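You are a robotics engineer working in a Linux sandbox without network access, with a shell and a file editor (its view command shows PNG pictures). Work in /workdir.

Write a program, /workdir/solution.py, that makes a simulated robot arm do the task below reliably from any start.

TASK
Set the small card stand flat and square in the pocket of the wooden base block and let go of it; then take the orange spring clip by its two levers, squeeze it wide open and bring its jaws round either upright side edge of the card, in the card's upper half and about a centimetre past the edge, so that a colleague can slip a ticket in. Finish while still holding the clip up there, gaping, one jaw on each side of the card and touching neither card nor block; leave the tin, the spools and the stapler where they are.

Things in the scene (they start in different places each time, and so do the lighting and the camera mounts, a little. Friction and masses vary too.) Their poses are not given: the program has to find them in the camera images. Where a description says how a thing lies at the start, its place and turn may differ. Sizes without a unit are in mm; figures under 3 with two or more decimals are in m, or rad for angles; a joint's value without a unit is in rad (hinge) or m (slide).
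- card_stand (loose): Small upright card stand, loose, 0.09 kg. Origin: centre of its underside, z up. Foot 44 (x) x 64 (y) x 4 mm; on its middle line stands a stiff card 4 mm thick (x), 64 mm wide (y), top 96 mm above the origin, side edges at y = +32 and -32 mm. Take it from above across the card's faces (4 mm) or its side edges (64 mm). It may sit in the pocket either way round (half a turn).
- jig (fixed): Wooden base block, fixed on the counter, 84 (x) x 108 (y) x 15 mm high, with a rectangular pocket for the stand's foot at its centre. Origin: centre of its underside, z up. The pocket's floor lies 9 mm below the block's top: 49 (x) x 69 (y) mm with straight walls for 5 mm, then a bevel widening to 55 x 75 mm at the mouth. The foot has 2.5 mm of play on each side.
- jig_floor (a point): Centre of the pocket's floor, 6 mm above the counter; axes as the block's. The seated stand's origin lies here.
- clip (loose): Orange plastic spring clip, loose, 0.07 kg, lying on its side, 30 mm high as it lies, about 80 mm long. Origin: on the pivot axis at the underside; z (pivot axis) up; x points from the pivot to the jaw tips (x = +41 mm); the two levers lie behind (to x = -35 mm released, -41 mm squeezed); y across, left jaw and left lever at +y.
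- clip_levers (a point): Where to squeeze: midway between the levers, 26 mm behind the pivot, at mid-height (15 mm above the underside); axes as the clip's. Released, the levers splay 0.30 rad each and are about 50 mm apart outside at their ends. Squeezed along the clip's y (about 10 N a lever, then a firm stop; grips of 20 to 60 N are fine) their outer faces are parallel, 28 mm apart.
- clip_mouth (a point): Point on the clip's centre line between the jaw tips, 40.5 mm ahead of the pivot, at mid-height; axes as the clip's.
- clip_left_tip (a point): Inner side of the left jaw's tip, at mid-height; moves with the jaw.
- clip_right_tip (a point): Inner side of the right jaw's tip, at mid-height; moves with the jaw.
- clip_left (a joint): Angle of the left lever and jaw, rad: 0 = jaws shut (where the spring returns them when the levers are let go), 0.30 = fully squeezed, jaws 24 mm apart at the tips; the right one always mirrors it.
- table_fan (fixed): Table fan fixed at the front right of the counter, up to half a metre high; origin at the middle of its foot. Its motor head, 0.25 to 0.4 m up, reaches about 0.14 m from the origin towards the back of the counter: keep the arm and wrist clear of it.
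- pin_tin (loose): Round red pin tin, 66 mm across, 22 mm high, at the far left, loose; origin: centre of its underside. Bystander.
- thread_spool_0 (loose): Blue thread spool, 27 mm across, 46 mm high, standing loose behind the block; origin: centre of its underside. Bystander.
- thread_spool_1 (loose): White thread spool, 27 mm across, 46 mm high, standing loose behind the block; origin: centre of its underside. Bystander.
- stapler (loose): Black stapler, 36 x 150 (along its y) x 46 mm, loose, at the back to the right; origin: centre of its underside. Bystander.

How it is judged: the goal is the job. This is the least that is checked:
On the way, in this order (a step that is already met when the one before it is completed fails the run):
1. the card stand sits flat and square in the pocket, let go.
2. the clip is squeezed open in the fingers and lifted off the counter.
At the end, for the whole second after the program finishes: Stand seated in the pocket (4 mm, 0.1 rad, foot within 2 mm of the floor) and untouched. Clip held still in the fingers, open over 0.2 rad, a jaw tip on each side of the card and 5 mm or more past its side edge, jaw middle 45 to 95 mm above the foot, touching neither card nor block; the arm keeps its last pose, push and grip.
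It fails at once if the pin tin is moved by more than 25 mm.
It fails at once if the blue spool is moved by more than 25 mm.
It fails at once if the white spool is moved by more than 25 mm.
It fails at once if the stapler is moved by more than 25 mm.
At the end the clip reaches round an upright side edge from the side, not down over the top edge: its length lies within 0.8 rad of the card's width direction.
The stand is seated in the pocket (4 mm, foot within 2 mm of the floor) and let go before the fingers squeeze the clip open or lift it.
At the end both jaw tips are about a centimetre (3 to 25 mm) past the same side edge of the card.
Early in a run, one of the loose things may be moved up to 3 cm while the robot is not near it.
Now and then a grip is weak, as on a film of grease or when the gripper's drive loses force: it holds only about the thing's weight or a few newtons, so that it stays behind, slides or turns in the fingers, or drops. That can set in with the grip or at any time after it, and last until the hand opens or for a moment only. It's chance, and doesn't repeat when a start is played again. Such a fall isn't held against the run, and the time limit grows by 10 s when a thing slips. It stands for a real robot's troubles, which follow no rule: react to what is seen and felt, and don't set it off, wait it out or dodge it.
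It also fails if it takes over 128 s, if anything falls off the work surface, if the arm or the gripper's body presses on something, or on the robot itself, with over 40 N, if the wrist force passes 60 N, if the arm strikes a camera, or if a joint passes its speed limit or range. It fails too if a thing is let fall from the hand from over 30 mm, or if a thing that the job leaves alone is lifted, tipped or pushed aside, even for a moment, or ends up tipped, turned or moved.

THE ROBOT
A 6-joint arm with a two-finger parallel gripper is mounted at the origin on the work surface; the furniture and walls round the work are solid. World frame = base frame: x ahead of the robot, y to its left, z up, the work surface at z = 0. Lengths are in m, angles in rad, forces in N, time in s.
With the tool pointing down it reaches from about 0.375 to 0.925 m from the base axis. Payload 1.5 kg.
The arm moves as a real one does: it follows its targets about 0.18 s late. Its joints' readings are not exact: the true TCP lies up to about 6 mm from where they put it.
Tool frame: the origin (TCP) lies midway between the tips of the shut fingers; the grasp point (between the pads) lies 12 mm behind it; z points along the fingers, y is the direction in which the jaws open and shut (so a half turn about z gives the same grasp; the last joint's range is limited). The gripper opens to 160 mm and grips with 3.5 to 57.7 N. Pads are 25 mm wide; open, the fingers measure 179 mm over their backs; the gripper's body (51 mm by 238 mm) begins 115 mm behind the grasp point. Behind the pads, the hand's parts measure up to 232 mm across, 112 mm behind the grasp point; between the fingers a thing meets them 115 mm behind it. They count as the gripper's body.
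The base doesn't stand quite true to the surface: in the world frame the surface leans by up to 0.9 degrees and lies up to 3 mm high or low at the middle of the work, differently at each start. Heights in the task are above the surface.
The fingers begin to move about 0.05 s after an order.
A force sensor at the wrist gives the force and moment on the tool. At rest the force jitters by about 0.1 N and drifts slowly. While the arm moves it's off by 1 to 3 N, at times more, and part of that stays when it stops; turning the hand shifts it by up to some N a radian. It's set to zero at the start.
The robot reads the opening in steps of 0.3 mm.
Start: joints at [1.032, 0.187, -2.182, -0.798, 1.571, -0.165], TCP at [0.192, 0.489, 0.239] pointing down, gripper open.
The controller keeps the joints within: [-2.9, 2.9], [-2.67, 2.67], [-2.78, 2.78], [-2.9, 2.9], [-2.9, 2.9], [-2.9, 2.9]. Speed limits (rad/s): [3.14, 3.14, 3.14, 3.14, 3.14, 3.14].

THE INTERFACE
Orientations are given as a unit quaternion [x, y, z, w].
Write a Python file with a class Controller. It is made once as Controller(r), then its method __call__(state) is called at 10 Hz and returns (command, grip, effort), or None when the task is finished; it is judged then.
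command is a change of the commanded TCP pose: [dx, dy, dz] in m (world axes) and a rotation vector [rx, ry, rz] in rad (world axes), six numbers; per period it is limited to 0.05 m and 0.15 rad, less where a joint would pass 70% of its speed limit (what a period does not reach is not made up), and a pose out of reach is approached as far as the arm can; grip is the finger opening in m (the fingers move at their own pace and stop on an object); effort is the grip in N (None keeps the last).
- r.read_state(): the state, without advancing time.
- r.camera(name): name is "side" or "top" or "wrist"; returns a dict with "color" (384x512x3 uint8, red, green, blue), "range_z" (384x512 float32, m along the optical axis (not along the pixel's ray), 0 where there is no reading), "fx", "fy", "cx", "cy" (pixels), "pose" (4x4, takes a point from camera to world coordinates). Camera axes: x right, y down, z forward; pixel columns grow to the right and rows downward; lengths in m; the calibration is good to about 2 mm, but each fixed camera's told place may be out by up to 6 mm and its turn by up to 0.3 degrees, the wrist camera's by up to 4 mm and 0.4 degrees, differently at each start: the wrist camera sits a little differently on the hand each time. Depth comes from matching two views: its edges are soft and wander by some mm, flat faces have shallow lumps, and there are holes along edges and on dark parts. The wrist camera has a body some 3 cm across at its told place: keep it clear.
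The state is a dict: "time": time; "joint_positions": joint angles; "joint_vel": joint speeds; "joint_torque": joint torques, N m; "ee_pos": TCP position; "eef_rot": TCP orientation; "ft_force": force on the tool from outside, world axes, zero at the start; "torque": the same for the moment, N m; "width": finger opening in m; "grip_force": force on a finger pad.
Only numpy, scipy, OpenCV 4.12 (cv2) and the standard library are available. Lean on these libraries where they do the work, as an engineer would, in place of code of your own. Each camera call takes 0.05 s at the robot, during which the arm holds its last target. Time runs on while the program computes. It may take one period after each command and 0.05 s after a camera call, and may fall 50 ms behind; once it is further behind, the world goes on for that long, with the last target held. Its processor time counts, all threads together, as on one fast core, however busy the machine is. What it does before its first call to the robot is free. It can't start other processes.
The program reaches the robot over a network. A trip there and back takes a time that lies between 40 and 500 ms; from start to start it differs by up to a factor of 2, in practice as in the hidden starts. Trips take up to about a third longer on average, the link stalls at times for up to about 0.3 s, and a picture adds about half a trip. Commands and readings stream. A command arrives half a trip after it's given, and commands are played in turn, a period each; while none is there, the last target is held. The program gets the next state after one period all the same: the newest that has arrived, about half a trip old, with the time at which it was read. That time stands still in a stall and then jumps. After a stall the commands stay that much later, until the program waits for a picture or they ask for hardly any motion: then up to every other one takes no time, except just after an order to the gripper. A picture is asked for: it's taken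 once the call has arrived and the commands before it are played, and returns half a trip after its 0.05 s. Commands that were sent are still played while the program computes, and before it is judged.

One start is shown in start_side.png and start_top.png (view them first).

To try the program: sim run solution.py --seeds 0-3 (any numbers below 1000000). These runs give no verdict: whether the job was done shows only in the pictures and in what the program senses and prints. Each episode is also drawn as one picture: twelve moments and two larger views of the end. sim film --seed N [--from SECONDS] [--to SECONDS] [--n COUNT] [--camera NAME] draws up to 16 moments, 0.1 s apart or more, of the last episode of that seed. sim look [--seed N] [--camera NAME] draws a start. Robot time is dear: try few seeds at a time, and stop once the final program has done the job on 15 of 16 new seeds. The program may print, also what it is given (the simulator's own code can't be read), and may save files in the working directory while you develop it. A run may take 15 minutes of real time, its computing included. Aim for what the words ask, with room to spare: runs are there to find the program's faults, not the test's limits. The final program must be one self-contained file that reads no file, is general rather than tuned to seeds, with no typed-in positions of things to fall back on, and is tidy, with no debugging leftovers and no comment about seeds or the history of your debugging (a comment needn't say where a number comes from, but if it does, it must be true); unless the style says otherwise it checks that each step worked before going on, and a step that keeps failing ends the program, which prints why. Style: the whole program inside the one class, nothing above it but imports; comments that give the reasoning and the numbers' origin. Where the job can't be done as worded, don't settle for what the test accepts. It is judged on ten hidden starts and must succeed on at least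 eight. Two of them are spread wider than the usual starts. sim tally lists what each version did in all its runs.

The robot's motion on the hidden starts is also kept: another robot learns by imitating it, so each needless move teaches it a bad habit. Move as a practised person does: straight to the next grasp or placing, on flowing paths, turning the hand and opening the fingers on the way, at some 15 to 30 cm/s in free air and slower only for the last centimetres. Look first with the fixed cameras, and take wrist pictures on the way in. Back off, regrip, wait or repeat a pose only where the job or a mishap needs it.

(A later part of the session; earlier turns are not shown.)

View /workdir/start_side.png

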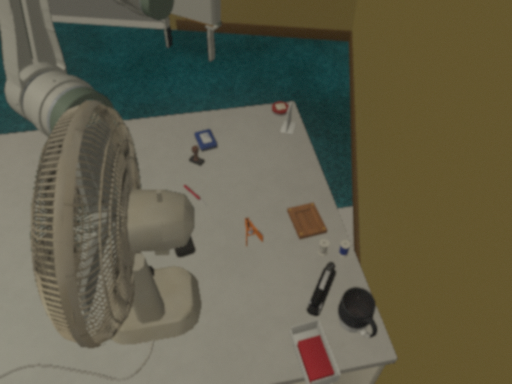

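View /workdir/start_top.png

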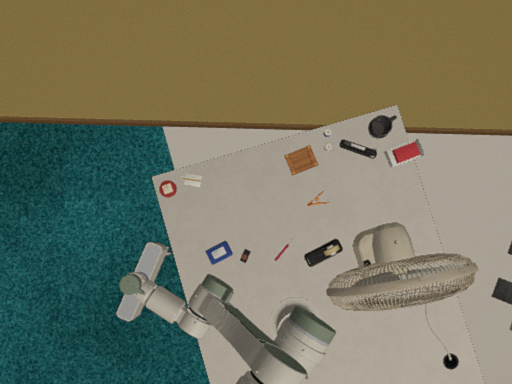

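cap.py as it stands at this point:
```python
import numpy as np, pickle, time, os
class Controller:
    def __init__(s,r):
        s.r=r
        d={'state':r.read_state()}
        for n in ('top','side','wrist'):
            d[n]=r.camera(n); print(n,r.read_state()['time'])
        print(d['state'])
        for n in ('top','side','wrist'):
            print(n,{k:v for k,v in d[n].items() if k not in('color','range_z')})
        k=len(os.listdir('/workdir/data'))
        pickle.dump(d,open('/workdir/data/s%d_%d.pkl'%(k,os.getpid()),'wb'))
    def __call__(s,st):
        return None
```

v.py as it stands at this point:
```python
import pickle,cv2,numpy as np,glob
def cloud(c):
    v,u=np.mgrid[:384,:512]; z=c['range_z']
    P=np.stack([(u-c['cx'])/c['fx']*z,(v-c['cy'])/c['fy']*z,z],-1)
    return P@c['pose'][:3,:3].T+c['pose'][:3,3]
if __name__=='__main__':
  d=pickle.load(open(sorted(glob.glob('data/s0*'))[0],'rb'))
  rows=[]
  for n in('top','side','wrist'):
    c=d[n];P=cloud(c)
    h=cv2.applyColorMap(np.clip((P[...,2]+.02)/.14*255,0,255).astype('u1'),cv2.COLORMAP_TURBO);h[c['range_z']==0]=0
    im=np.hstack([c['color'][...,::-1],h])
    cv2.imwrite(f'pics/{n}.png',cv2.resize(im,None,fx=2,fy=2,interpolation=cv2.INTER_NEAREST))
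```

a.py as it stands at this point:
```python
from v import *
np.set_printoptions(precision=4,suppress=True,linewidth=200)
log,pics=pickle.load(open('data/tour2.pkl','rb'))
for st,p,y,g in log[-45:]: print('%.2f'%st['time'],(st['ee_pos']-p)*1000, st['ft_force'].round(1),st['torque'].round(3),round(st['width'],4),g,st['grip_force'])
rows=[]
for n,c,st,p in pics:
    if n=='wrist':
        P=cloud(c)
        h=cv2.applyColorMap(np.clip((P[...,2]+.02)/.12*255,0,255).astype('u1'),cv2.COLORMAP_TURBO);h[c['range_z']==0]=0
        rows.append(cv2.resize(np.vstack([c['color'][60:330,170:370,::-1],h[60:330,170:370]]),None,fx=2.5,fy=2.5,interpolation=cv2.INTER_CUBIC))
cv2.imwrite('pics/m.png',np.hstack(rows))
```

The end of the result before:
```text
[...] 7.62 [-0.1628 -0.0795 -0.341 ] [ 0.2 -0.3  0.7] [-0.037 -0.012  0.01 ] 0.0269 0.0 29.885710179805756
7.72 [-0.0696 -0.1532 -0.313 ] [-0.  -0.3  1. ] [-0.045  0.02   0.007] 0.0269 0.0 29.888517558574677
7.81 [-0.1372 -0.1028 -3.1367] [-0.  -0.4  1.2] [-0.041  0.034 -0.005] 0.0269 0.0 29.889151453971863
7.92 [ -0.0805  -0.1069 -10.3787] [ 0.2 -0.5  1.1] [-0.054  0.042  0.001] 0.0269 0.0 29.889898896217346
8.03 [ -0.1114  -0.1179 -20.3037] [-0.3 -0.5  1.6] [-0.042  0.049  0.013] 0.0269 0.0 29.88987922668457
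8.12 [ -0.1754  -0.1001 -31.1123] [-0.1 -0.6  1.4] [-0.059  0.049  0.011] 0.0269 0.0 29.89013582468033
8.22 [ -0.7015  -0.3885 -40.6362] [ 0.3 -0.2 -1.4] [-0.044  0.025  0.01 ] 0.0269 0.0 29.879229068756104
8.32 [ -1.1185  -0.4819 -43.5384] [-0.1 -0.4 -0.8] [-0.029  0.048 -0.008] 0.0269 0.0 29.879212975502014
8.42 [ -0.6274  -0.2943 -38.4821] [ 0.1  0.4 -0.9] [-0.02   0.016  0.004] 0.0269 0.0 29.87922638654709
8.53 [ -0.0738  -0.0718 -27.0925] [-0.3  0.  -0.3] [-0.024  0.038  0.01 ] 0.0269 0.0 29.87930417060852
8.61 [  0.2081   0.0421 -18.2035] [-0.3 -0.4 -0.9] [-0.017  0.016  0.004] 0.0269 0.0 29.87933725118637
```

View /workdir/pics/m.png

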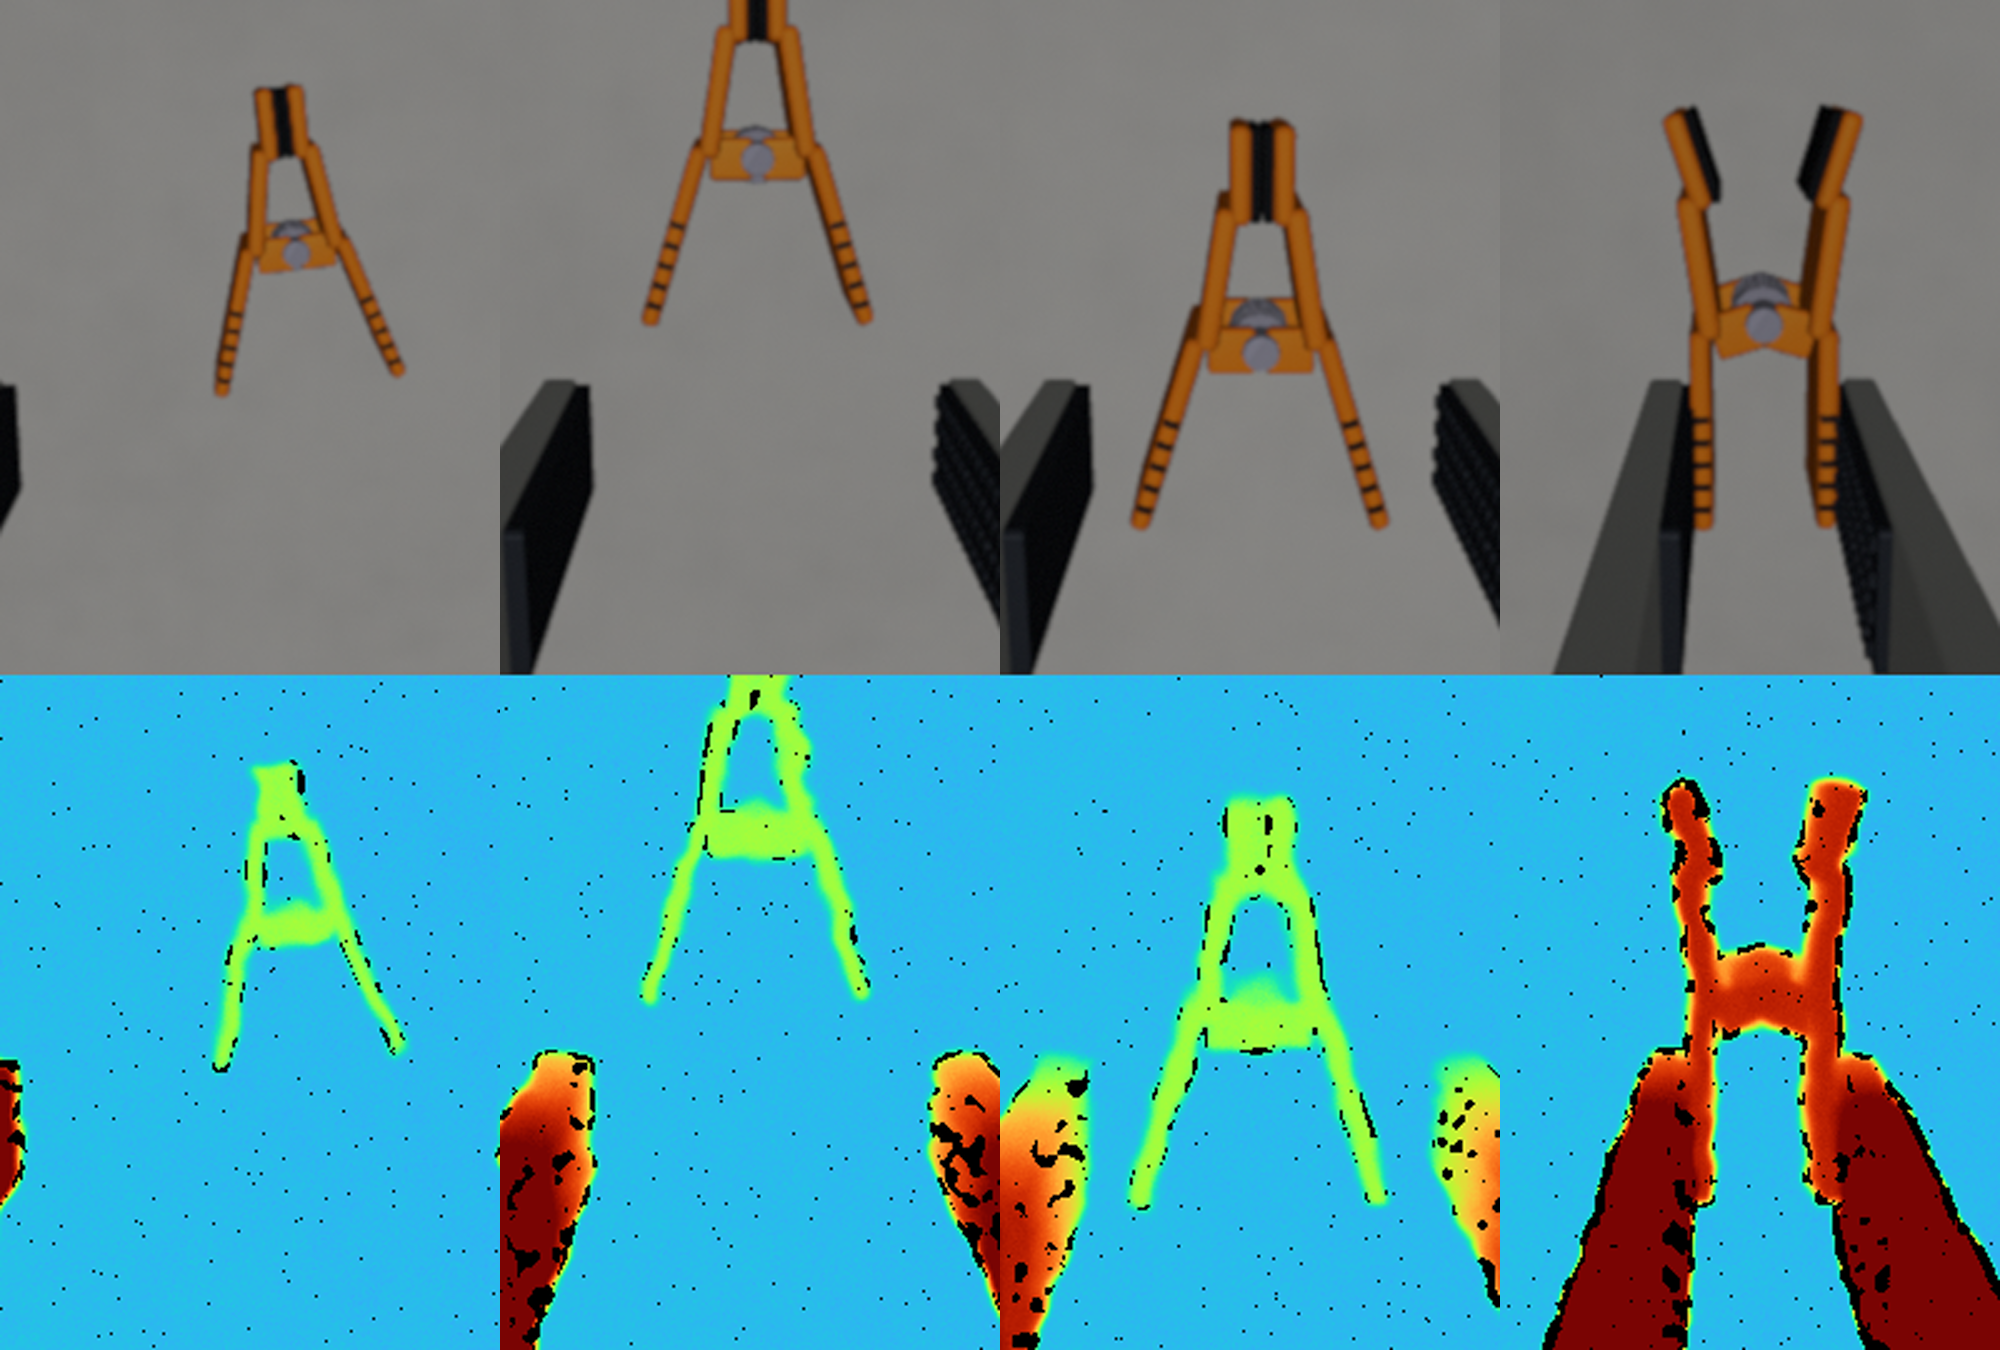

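```bash
cd /workdir; mkdir -p fix; cat > cap.py <<'E'
import pickle, os, time
class Controller:
    def __init__(s,r):
        d={n:r.camera(n) for n in ('top','side')}
        k='%.5f'%d['top']['pose'][0,3]; print(k,r.read_state()['time'])
        pickle.dump(d,open('/workdir/fix/%s.pkl'%k,'wb'))
    def __call__(s,st):
        return None
E
sim run cap.py --seeds 8-27 > cap.log; python3 - <<'E'
import re,os,shutil,pickle
t=open('cap.log').read()
for s,k,tt in re.findall(r'seed (\d+): ran.*?printed:\s+(\S+) (\S+)',t,re.S): os.rename(f'fix/{k}.pkl',f'fix/{int(s):03d}.pkl');print(s,tt,end='; ')
shutil.copy('data/s0_877.pkl','fix/001.pkl');shutil.copy('data/s1_876.pkl','fix/000.pkl')
l,p=pickle.load(open('data/tour2.pkl','rb'));pickle.dump({'top':p[0][1],'side':p[1][1]},open('fix/006.pkl','wb'))
E
cat > a.py <<'E'
from v import *
rows=[]
for f in sorted(glob.glob('fix/*'))[3:13]:
    d=pickle.load(open(f,'rb'));r=[]
    for n,sl in(('top',np.s_[110:260,150:400]),('side',np.s_[100:330,180:370])):
        c=d[n];P=cloud(c)
        h=cv2.applyColorMap(np.clip((P[...,2]+.02)/.14*255,0,255).astype('u1'),cv2.COLORMAP_TURBO);h[c['range_z']==0]=0
        for im in(c['color'][...,::-1],h):
            im=im[sl]
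            if n=='side': im=np.rot90(im)
            r.append(cv2.resize(np.ascontiguousarray(im),None,fx=300/im.shape[0],fy=300/im.shape[0]))
    rows.append(np.hstack(r))
cv2.imwrite('pics/m.png',np.vstack(rows[:5]));cv2.imwrite('pics/h.png',np.vstack(rows[5:]))
E
python3 a.py
```

View /workdir/pics/m.png

View /workdir/pics/h.png

```text
8 1.2333; 9 1.0417; 10 1.15; 11 0.7917; 12 0.9833; 13 0.875; 14 0.9; 15 1.0417; 16 1.25; 17 1.1917; 18 0.7917; 19 0.9417; 20 1.1417; 21 0.7583; 22 0.875; 23 1.2083; 24 1.3667; 25 1.275; 26 1.2167; 27 0.925;
```

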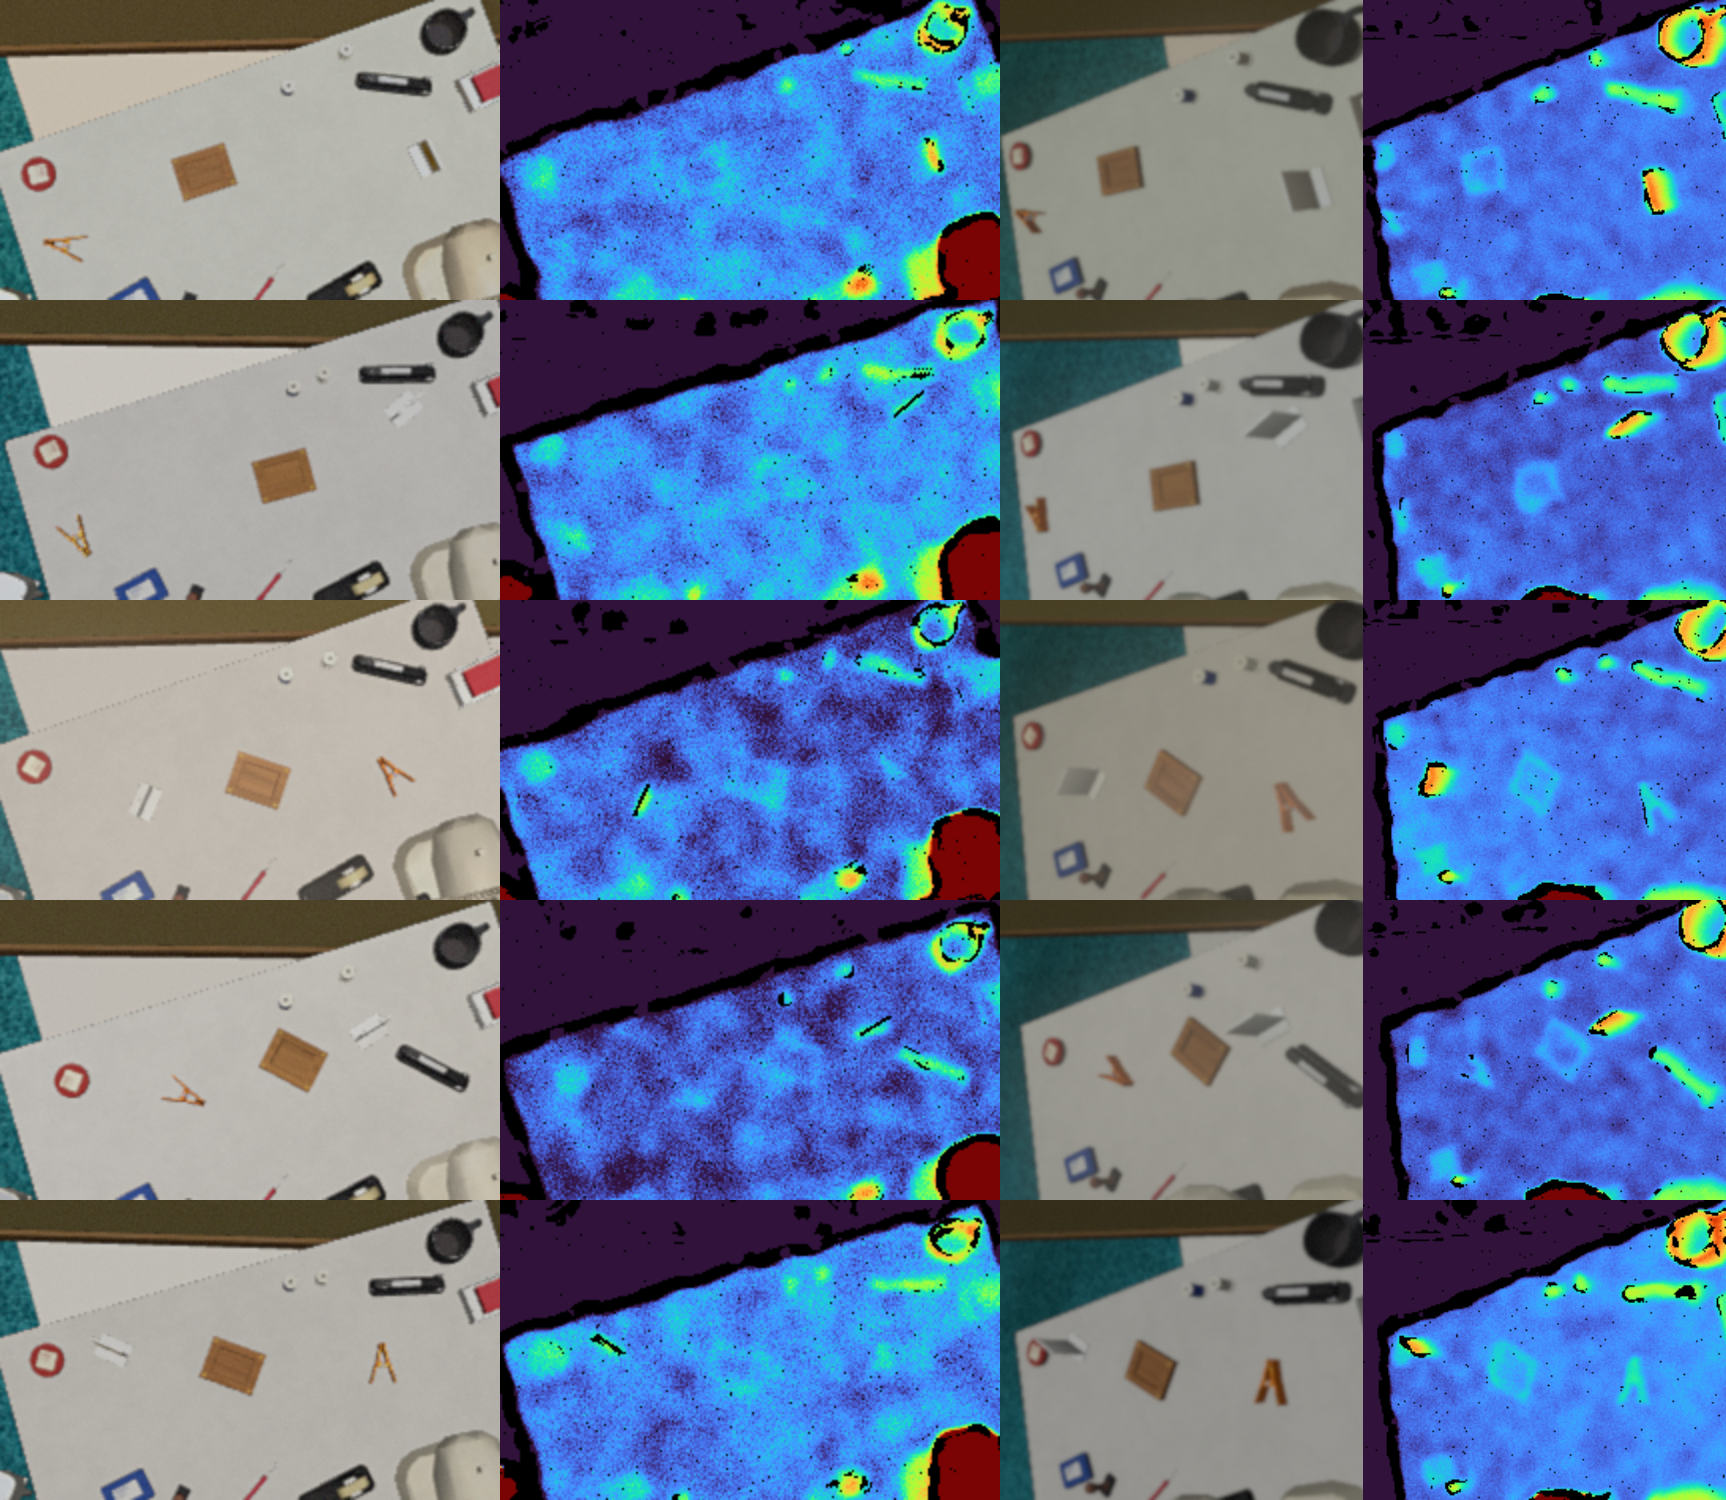

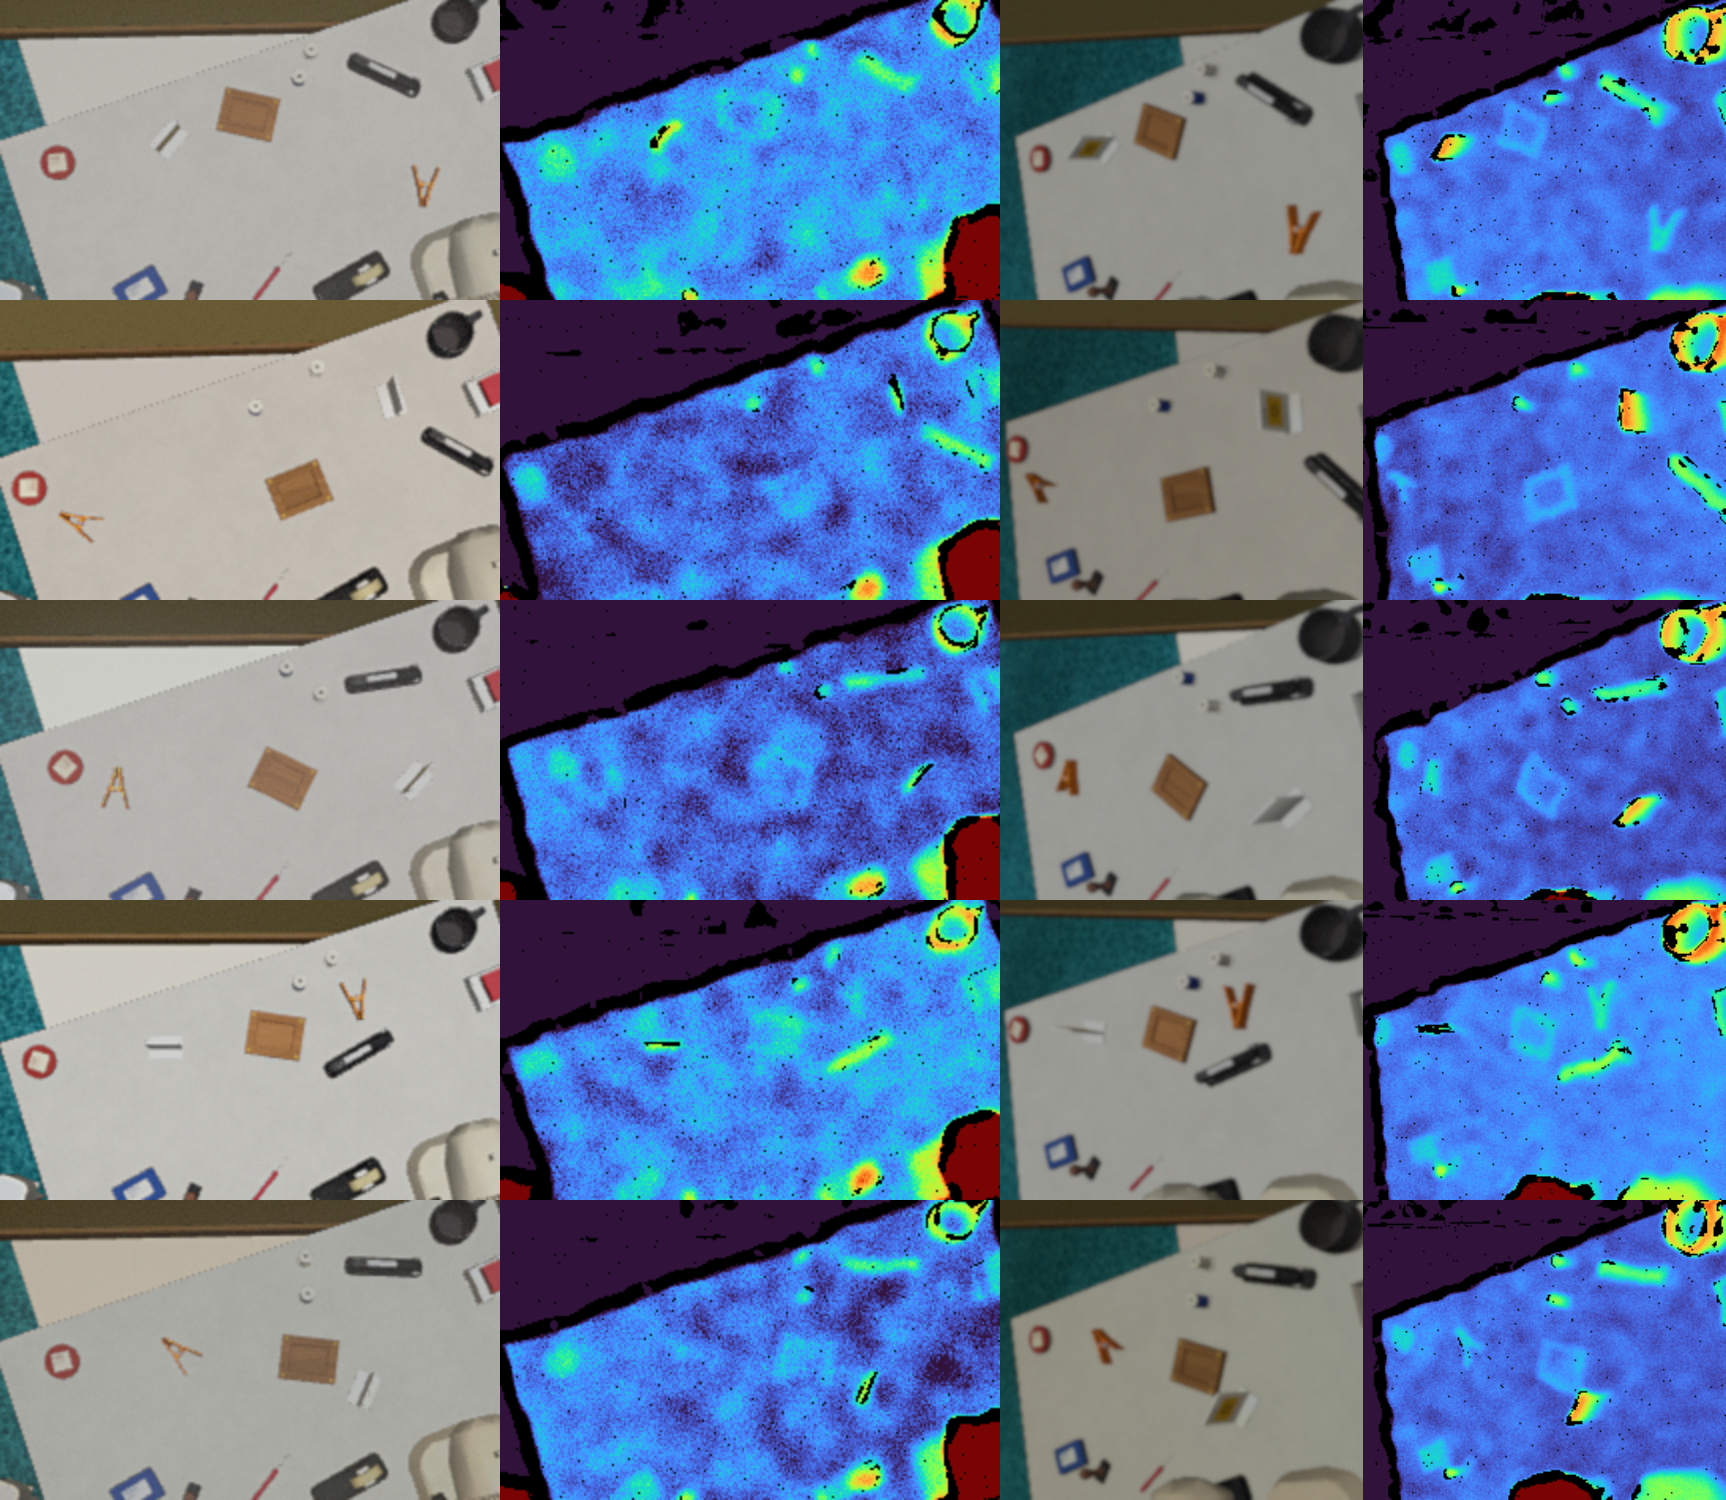

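```bash
cd /workdir; cat > a.py <<'E'
from v import *
rows=[]
for f in sorted(glob.glob('fix/*')):
    d=pickle.load(open(f,'rb'));c=d['top']
    im=c['color'];bg=cv2.medianBlur(im,41).astype(float)
    D=np.log((im+1.)/(bg+1))
    rows.append(cv2.resize(np.clip(128+D*700,0,255).astype('u1')[120:250,150:400,::-1],None,fx=2,fy=2,interpolation=cv2.INTER_NEAREST))
rows.append(rows[0]*0)
cv2.imwrite('pics/m.png',np.vstack([np.hstack(rows[i:i+4]) for i in range(0,24,4)]))
E
python3 a.py
```

View /workdir/pics/m.png

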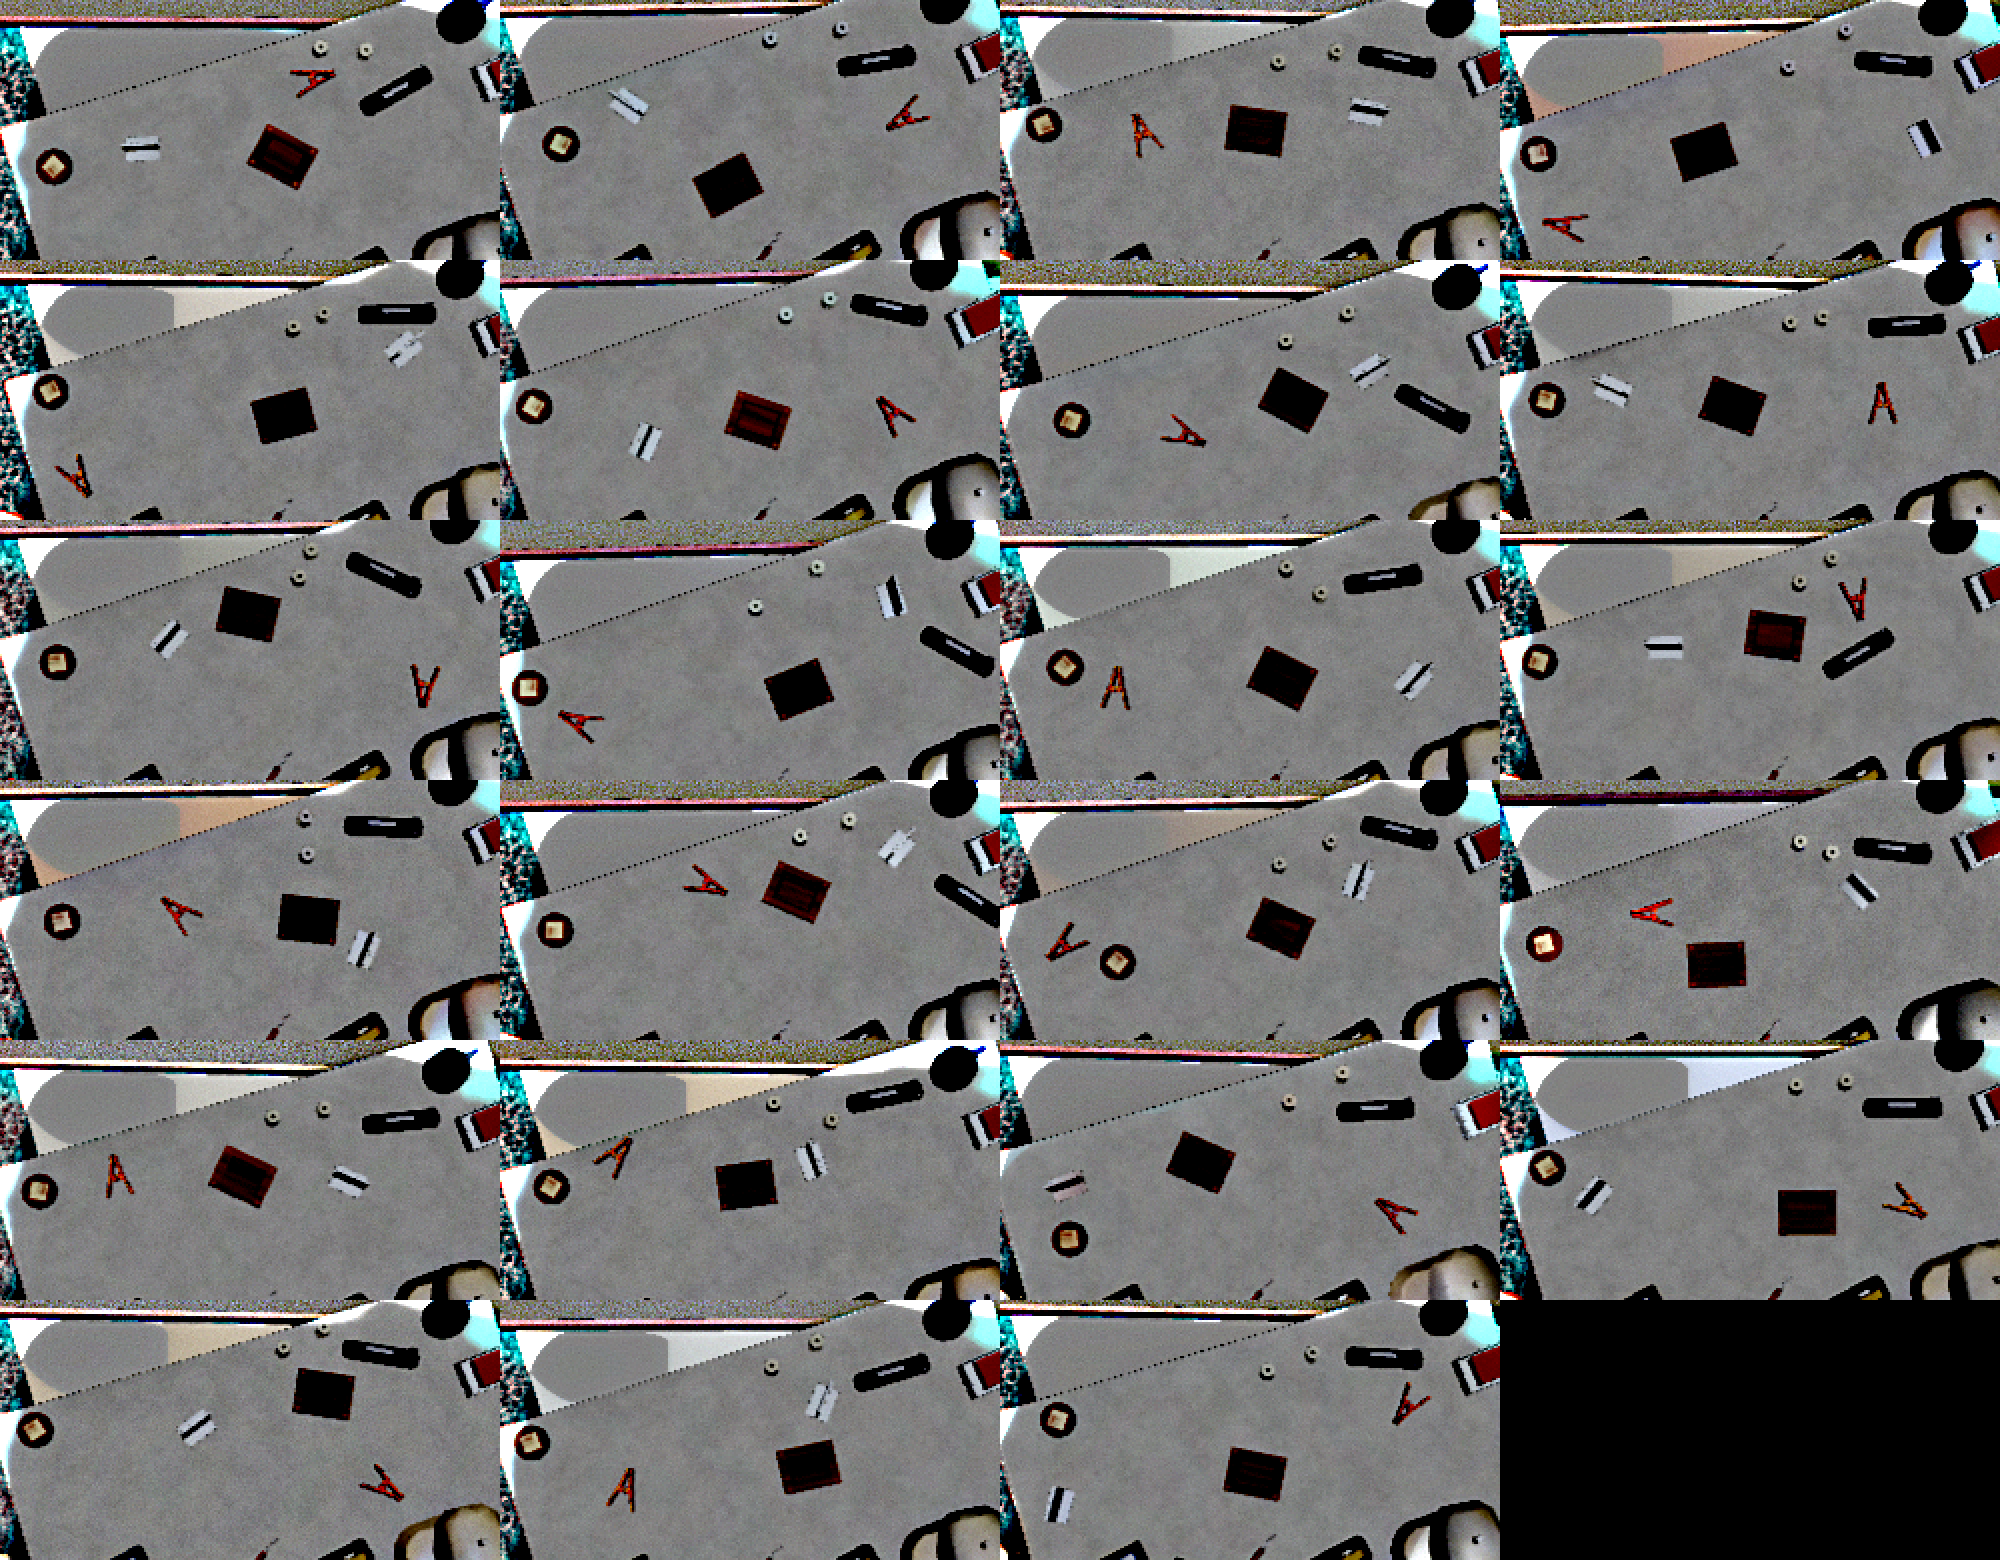

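```bash
cd /workdir; cat > a.py <<'E'
from v import *
from scipy.spatial.transform import Rotation as R
np.set_printoptions(precision=5,suppress=True,linewidth=200)
log,pics=pickle.load(open('data/tour.pkl','rb'))
for n,c,st,p in pics[:3]:
    h=cv2.cvtColor(c['color'],cv2.COLOR_RGB2HSV).astype(int);P=cloud(c)
    m=((h[...,0]<6)|(h[...,0]>172))&(h[...,1]>100);m[250:]=0
    ct=max(cv2.findContours(m.astype('u1'),0,1)[0],key=len)[:,0].astype(float)
    z=np.median(P[m&(c['range_z']>0)][:,2])
    r=np.c_[(ct[:,0]-c['cx'])/c['fx'],(ct[:,1]-c['cy'])/c['fy'],np.ones(len(ct))]@c['pose'][:3,:3].T;o=c['pose'][:3,3]
    W=o+r*((z-o[2])/r[:,2])[:,None];print(cv2.fitEllipse((W[:,:2]*1000).astype('f4')),z)
n,c,st,p=pics[1];T=np.eye(4);T[:3,:3]=R.from_quat(st['eef_rot']).as_matrix();T[:3,3]=st['ee_pos'];M=np.linalg.inv(T)@c['pose'];print(M,R.from_matrix(M[:3,:3]).as_quat())
log,pics=pickle.load(open('data/tour2.pkl','rb'));out=[]
for n,c,st,p in pics[4:6]:
    T=np.eye(4);T[:3,:3]=R.from_quat(st['eef_rot']).as_matrix();T[:3,3]=st['ee_pos'];print(np.linalg.inv(T)@c['pose'])
    P=cloud(c);L=(P-M[:3,3]*0-c['pose'][:3,3])@c['pose'][:3,:3]@M[:3,:3].T+M[:3,3]
    h=cv2.cvtColor(c['color'],cv2.COLOR_RGB2HSV).astype(int);m=(h[...,1]>180)&(h[...,2]>150)&(c['range_z']>0)
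    print(np.percentile(L[m][:,2],[5,25,50,75]))
    z=-.022
    x,y=np.mgrid[.08:-.025:-.0001,-.04:.04:.0001];Q=(np.stack([x,y,x*0+z],-1)-M[:3,3])@M[:3,:3]
    im=cv2.remap(c['color'][...,::-1].copy(),(Q[...,0]/Q[...,2]*c['fx']+c['cx']).astype('f4'),(Q[...,1]/Q[...,2]*c['fy']+c['cy']).astype('f4'),cv2.INTER_CUBIC)
    im[::100]=255;im[:,::100]=255;out.append(im)
cv2.imwrite('pics/m.png',np.hstack(out))
E
python3 a.py
```

View /workdir/pics/m.png

```text
((500.90972900390625, 427.4496154785156), (63.97248458862305, 64.54068756103516), 83.83674621582031) 0.026853864590966836
((501.01263427734375, 427.3938293457031), (63.93351745605469, 64.88914489746094), 81.19437408447266) 0.02680168041048414
((501.61370849609375, 426.7701416015625), (64.24237060546875, 65.9677963256836), 69.33345794677734) 0.0267635230262607
[[-0.0004  -0.97244 -0.23317  0.07417]
 [ 1.      -0.00041  0.00001 -0.00406]
 [-0.00011 -0.23317  0.97244 -0.2002 ]
 [ 0.       0.       0.       1.     ]] [-0.08303 -0.08299  0.70236  0.70207]
[[-0.00042 -0.97165 -0.23644  0.07374]
 [ 1.      -0.00038 -0.00022 -0.00406]
 [ 0.00012 -0.23644  0.97165 -0.1994 ]
 [ 0.       0.       0.       1.     ]]
[-0.02199 -0.02117 -0.02049 -0.01947]
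[[-0.00036 -0.97308 -0.23049  0.07443]
 [ 1.      -0.00043  0.00024 -0.00406]
 [-0.00033 -0.23049  0.97308 -0.20078]
 [ 0.       0.       0.       1.     ]]
[-0.02182 -0.02098 -0.02031 -0.01944]
```

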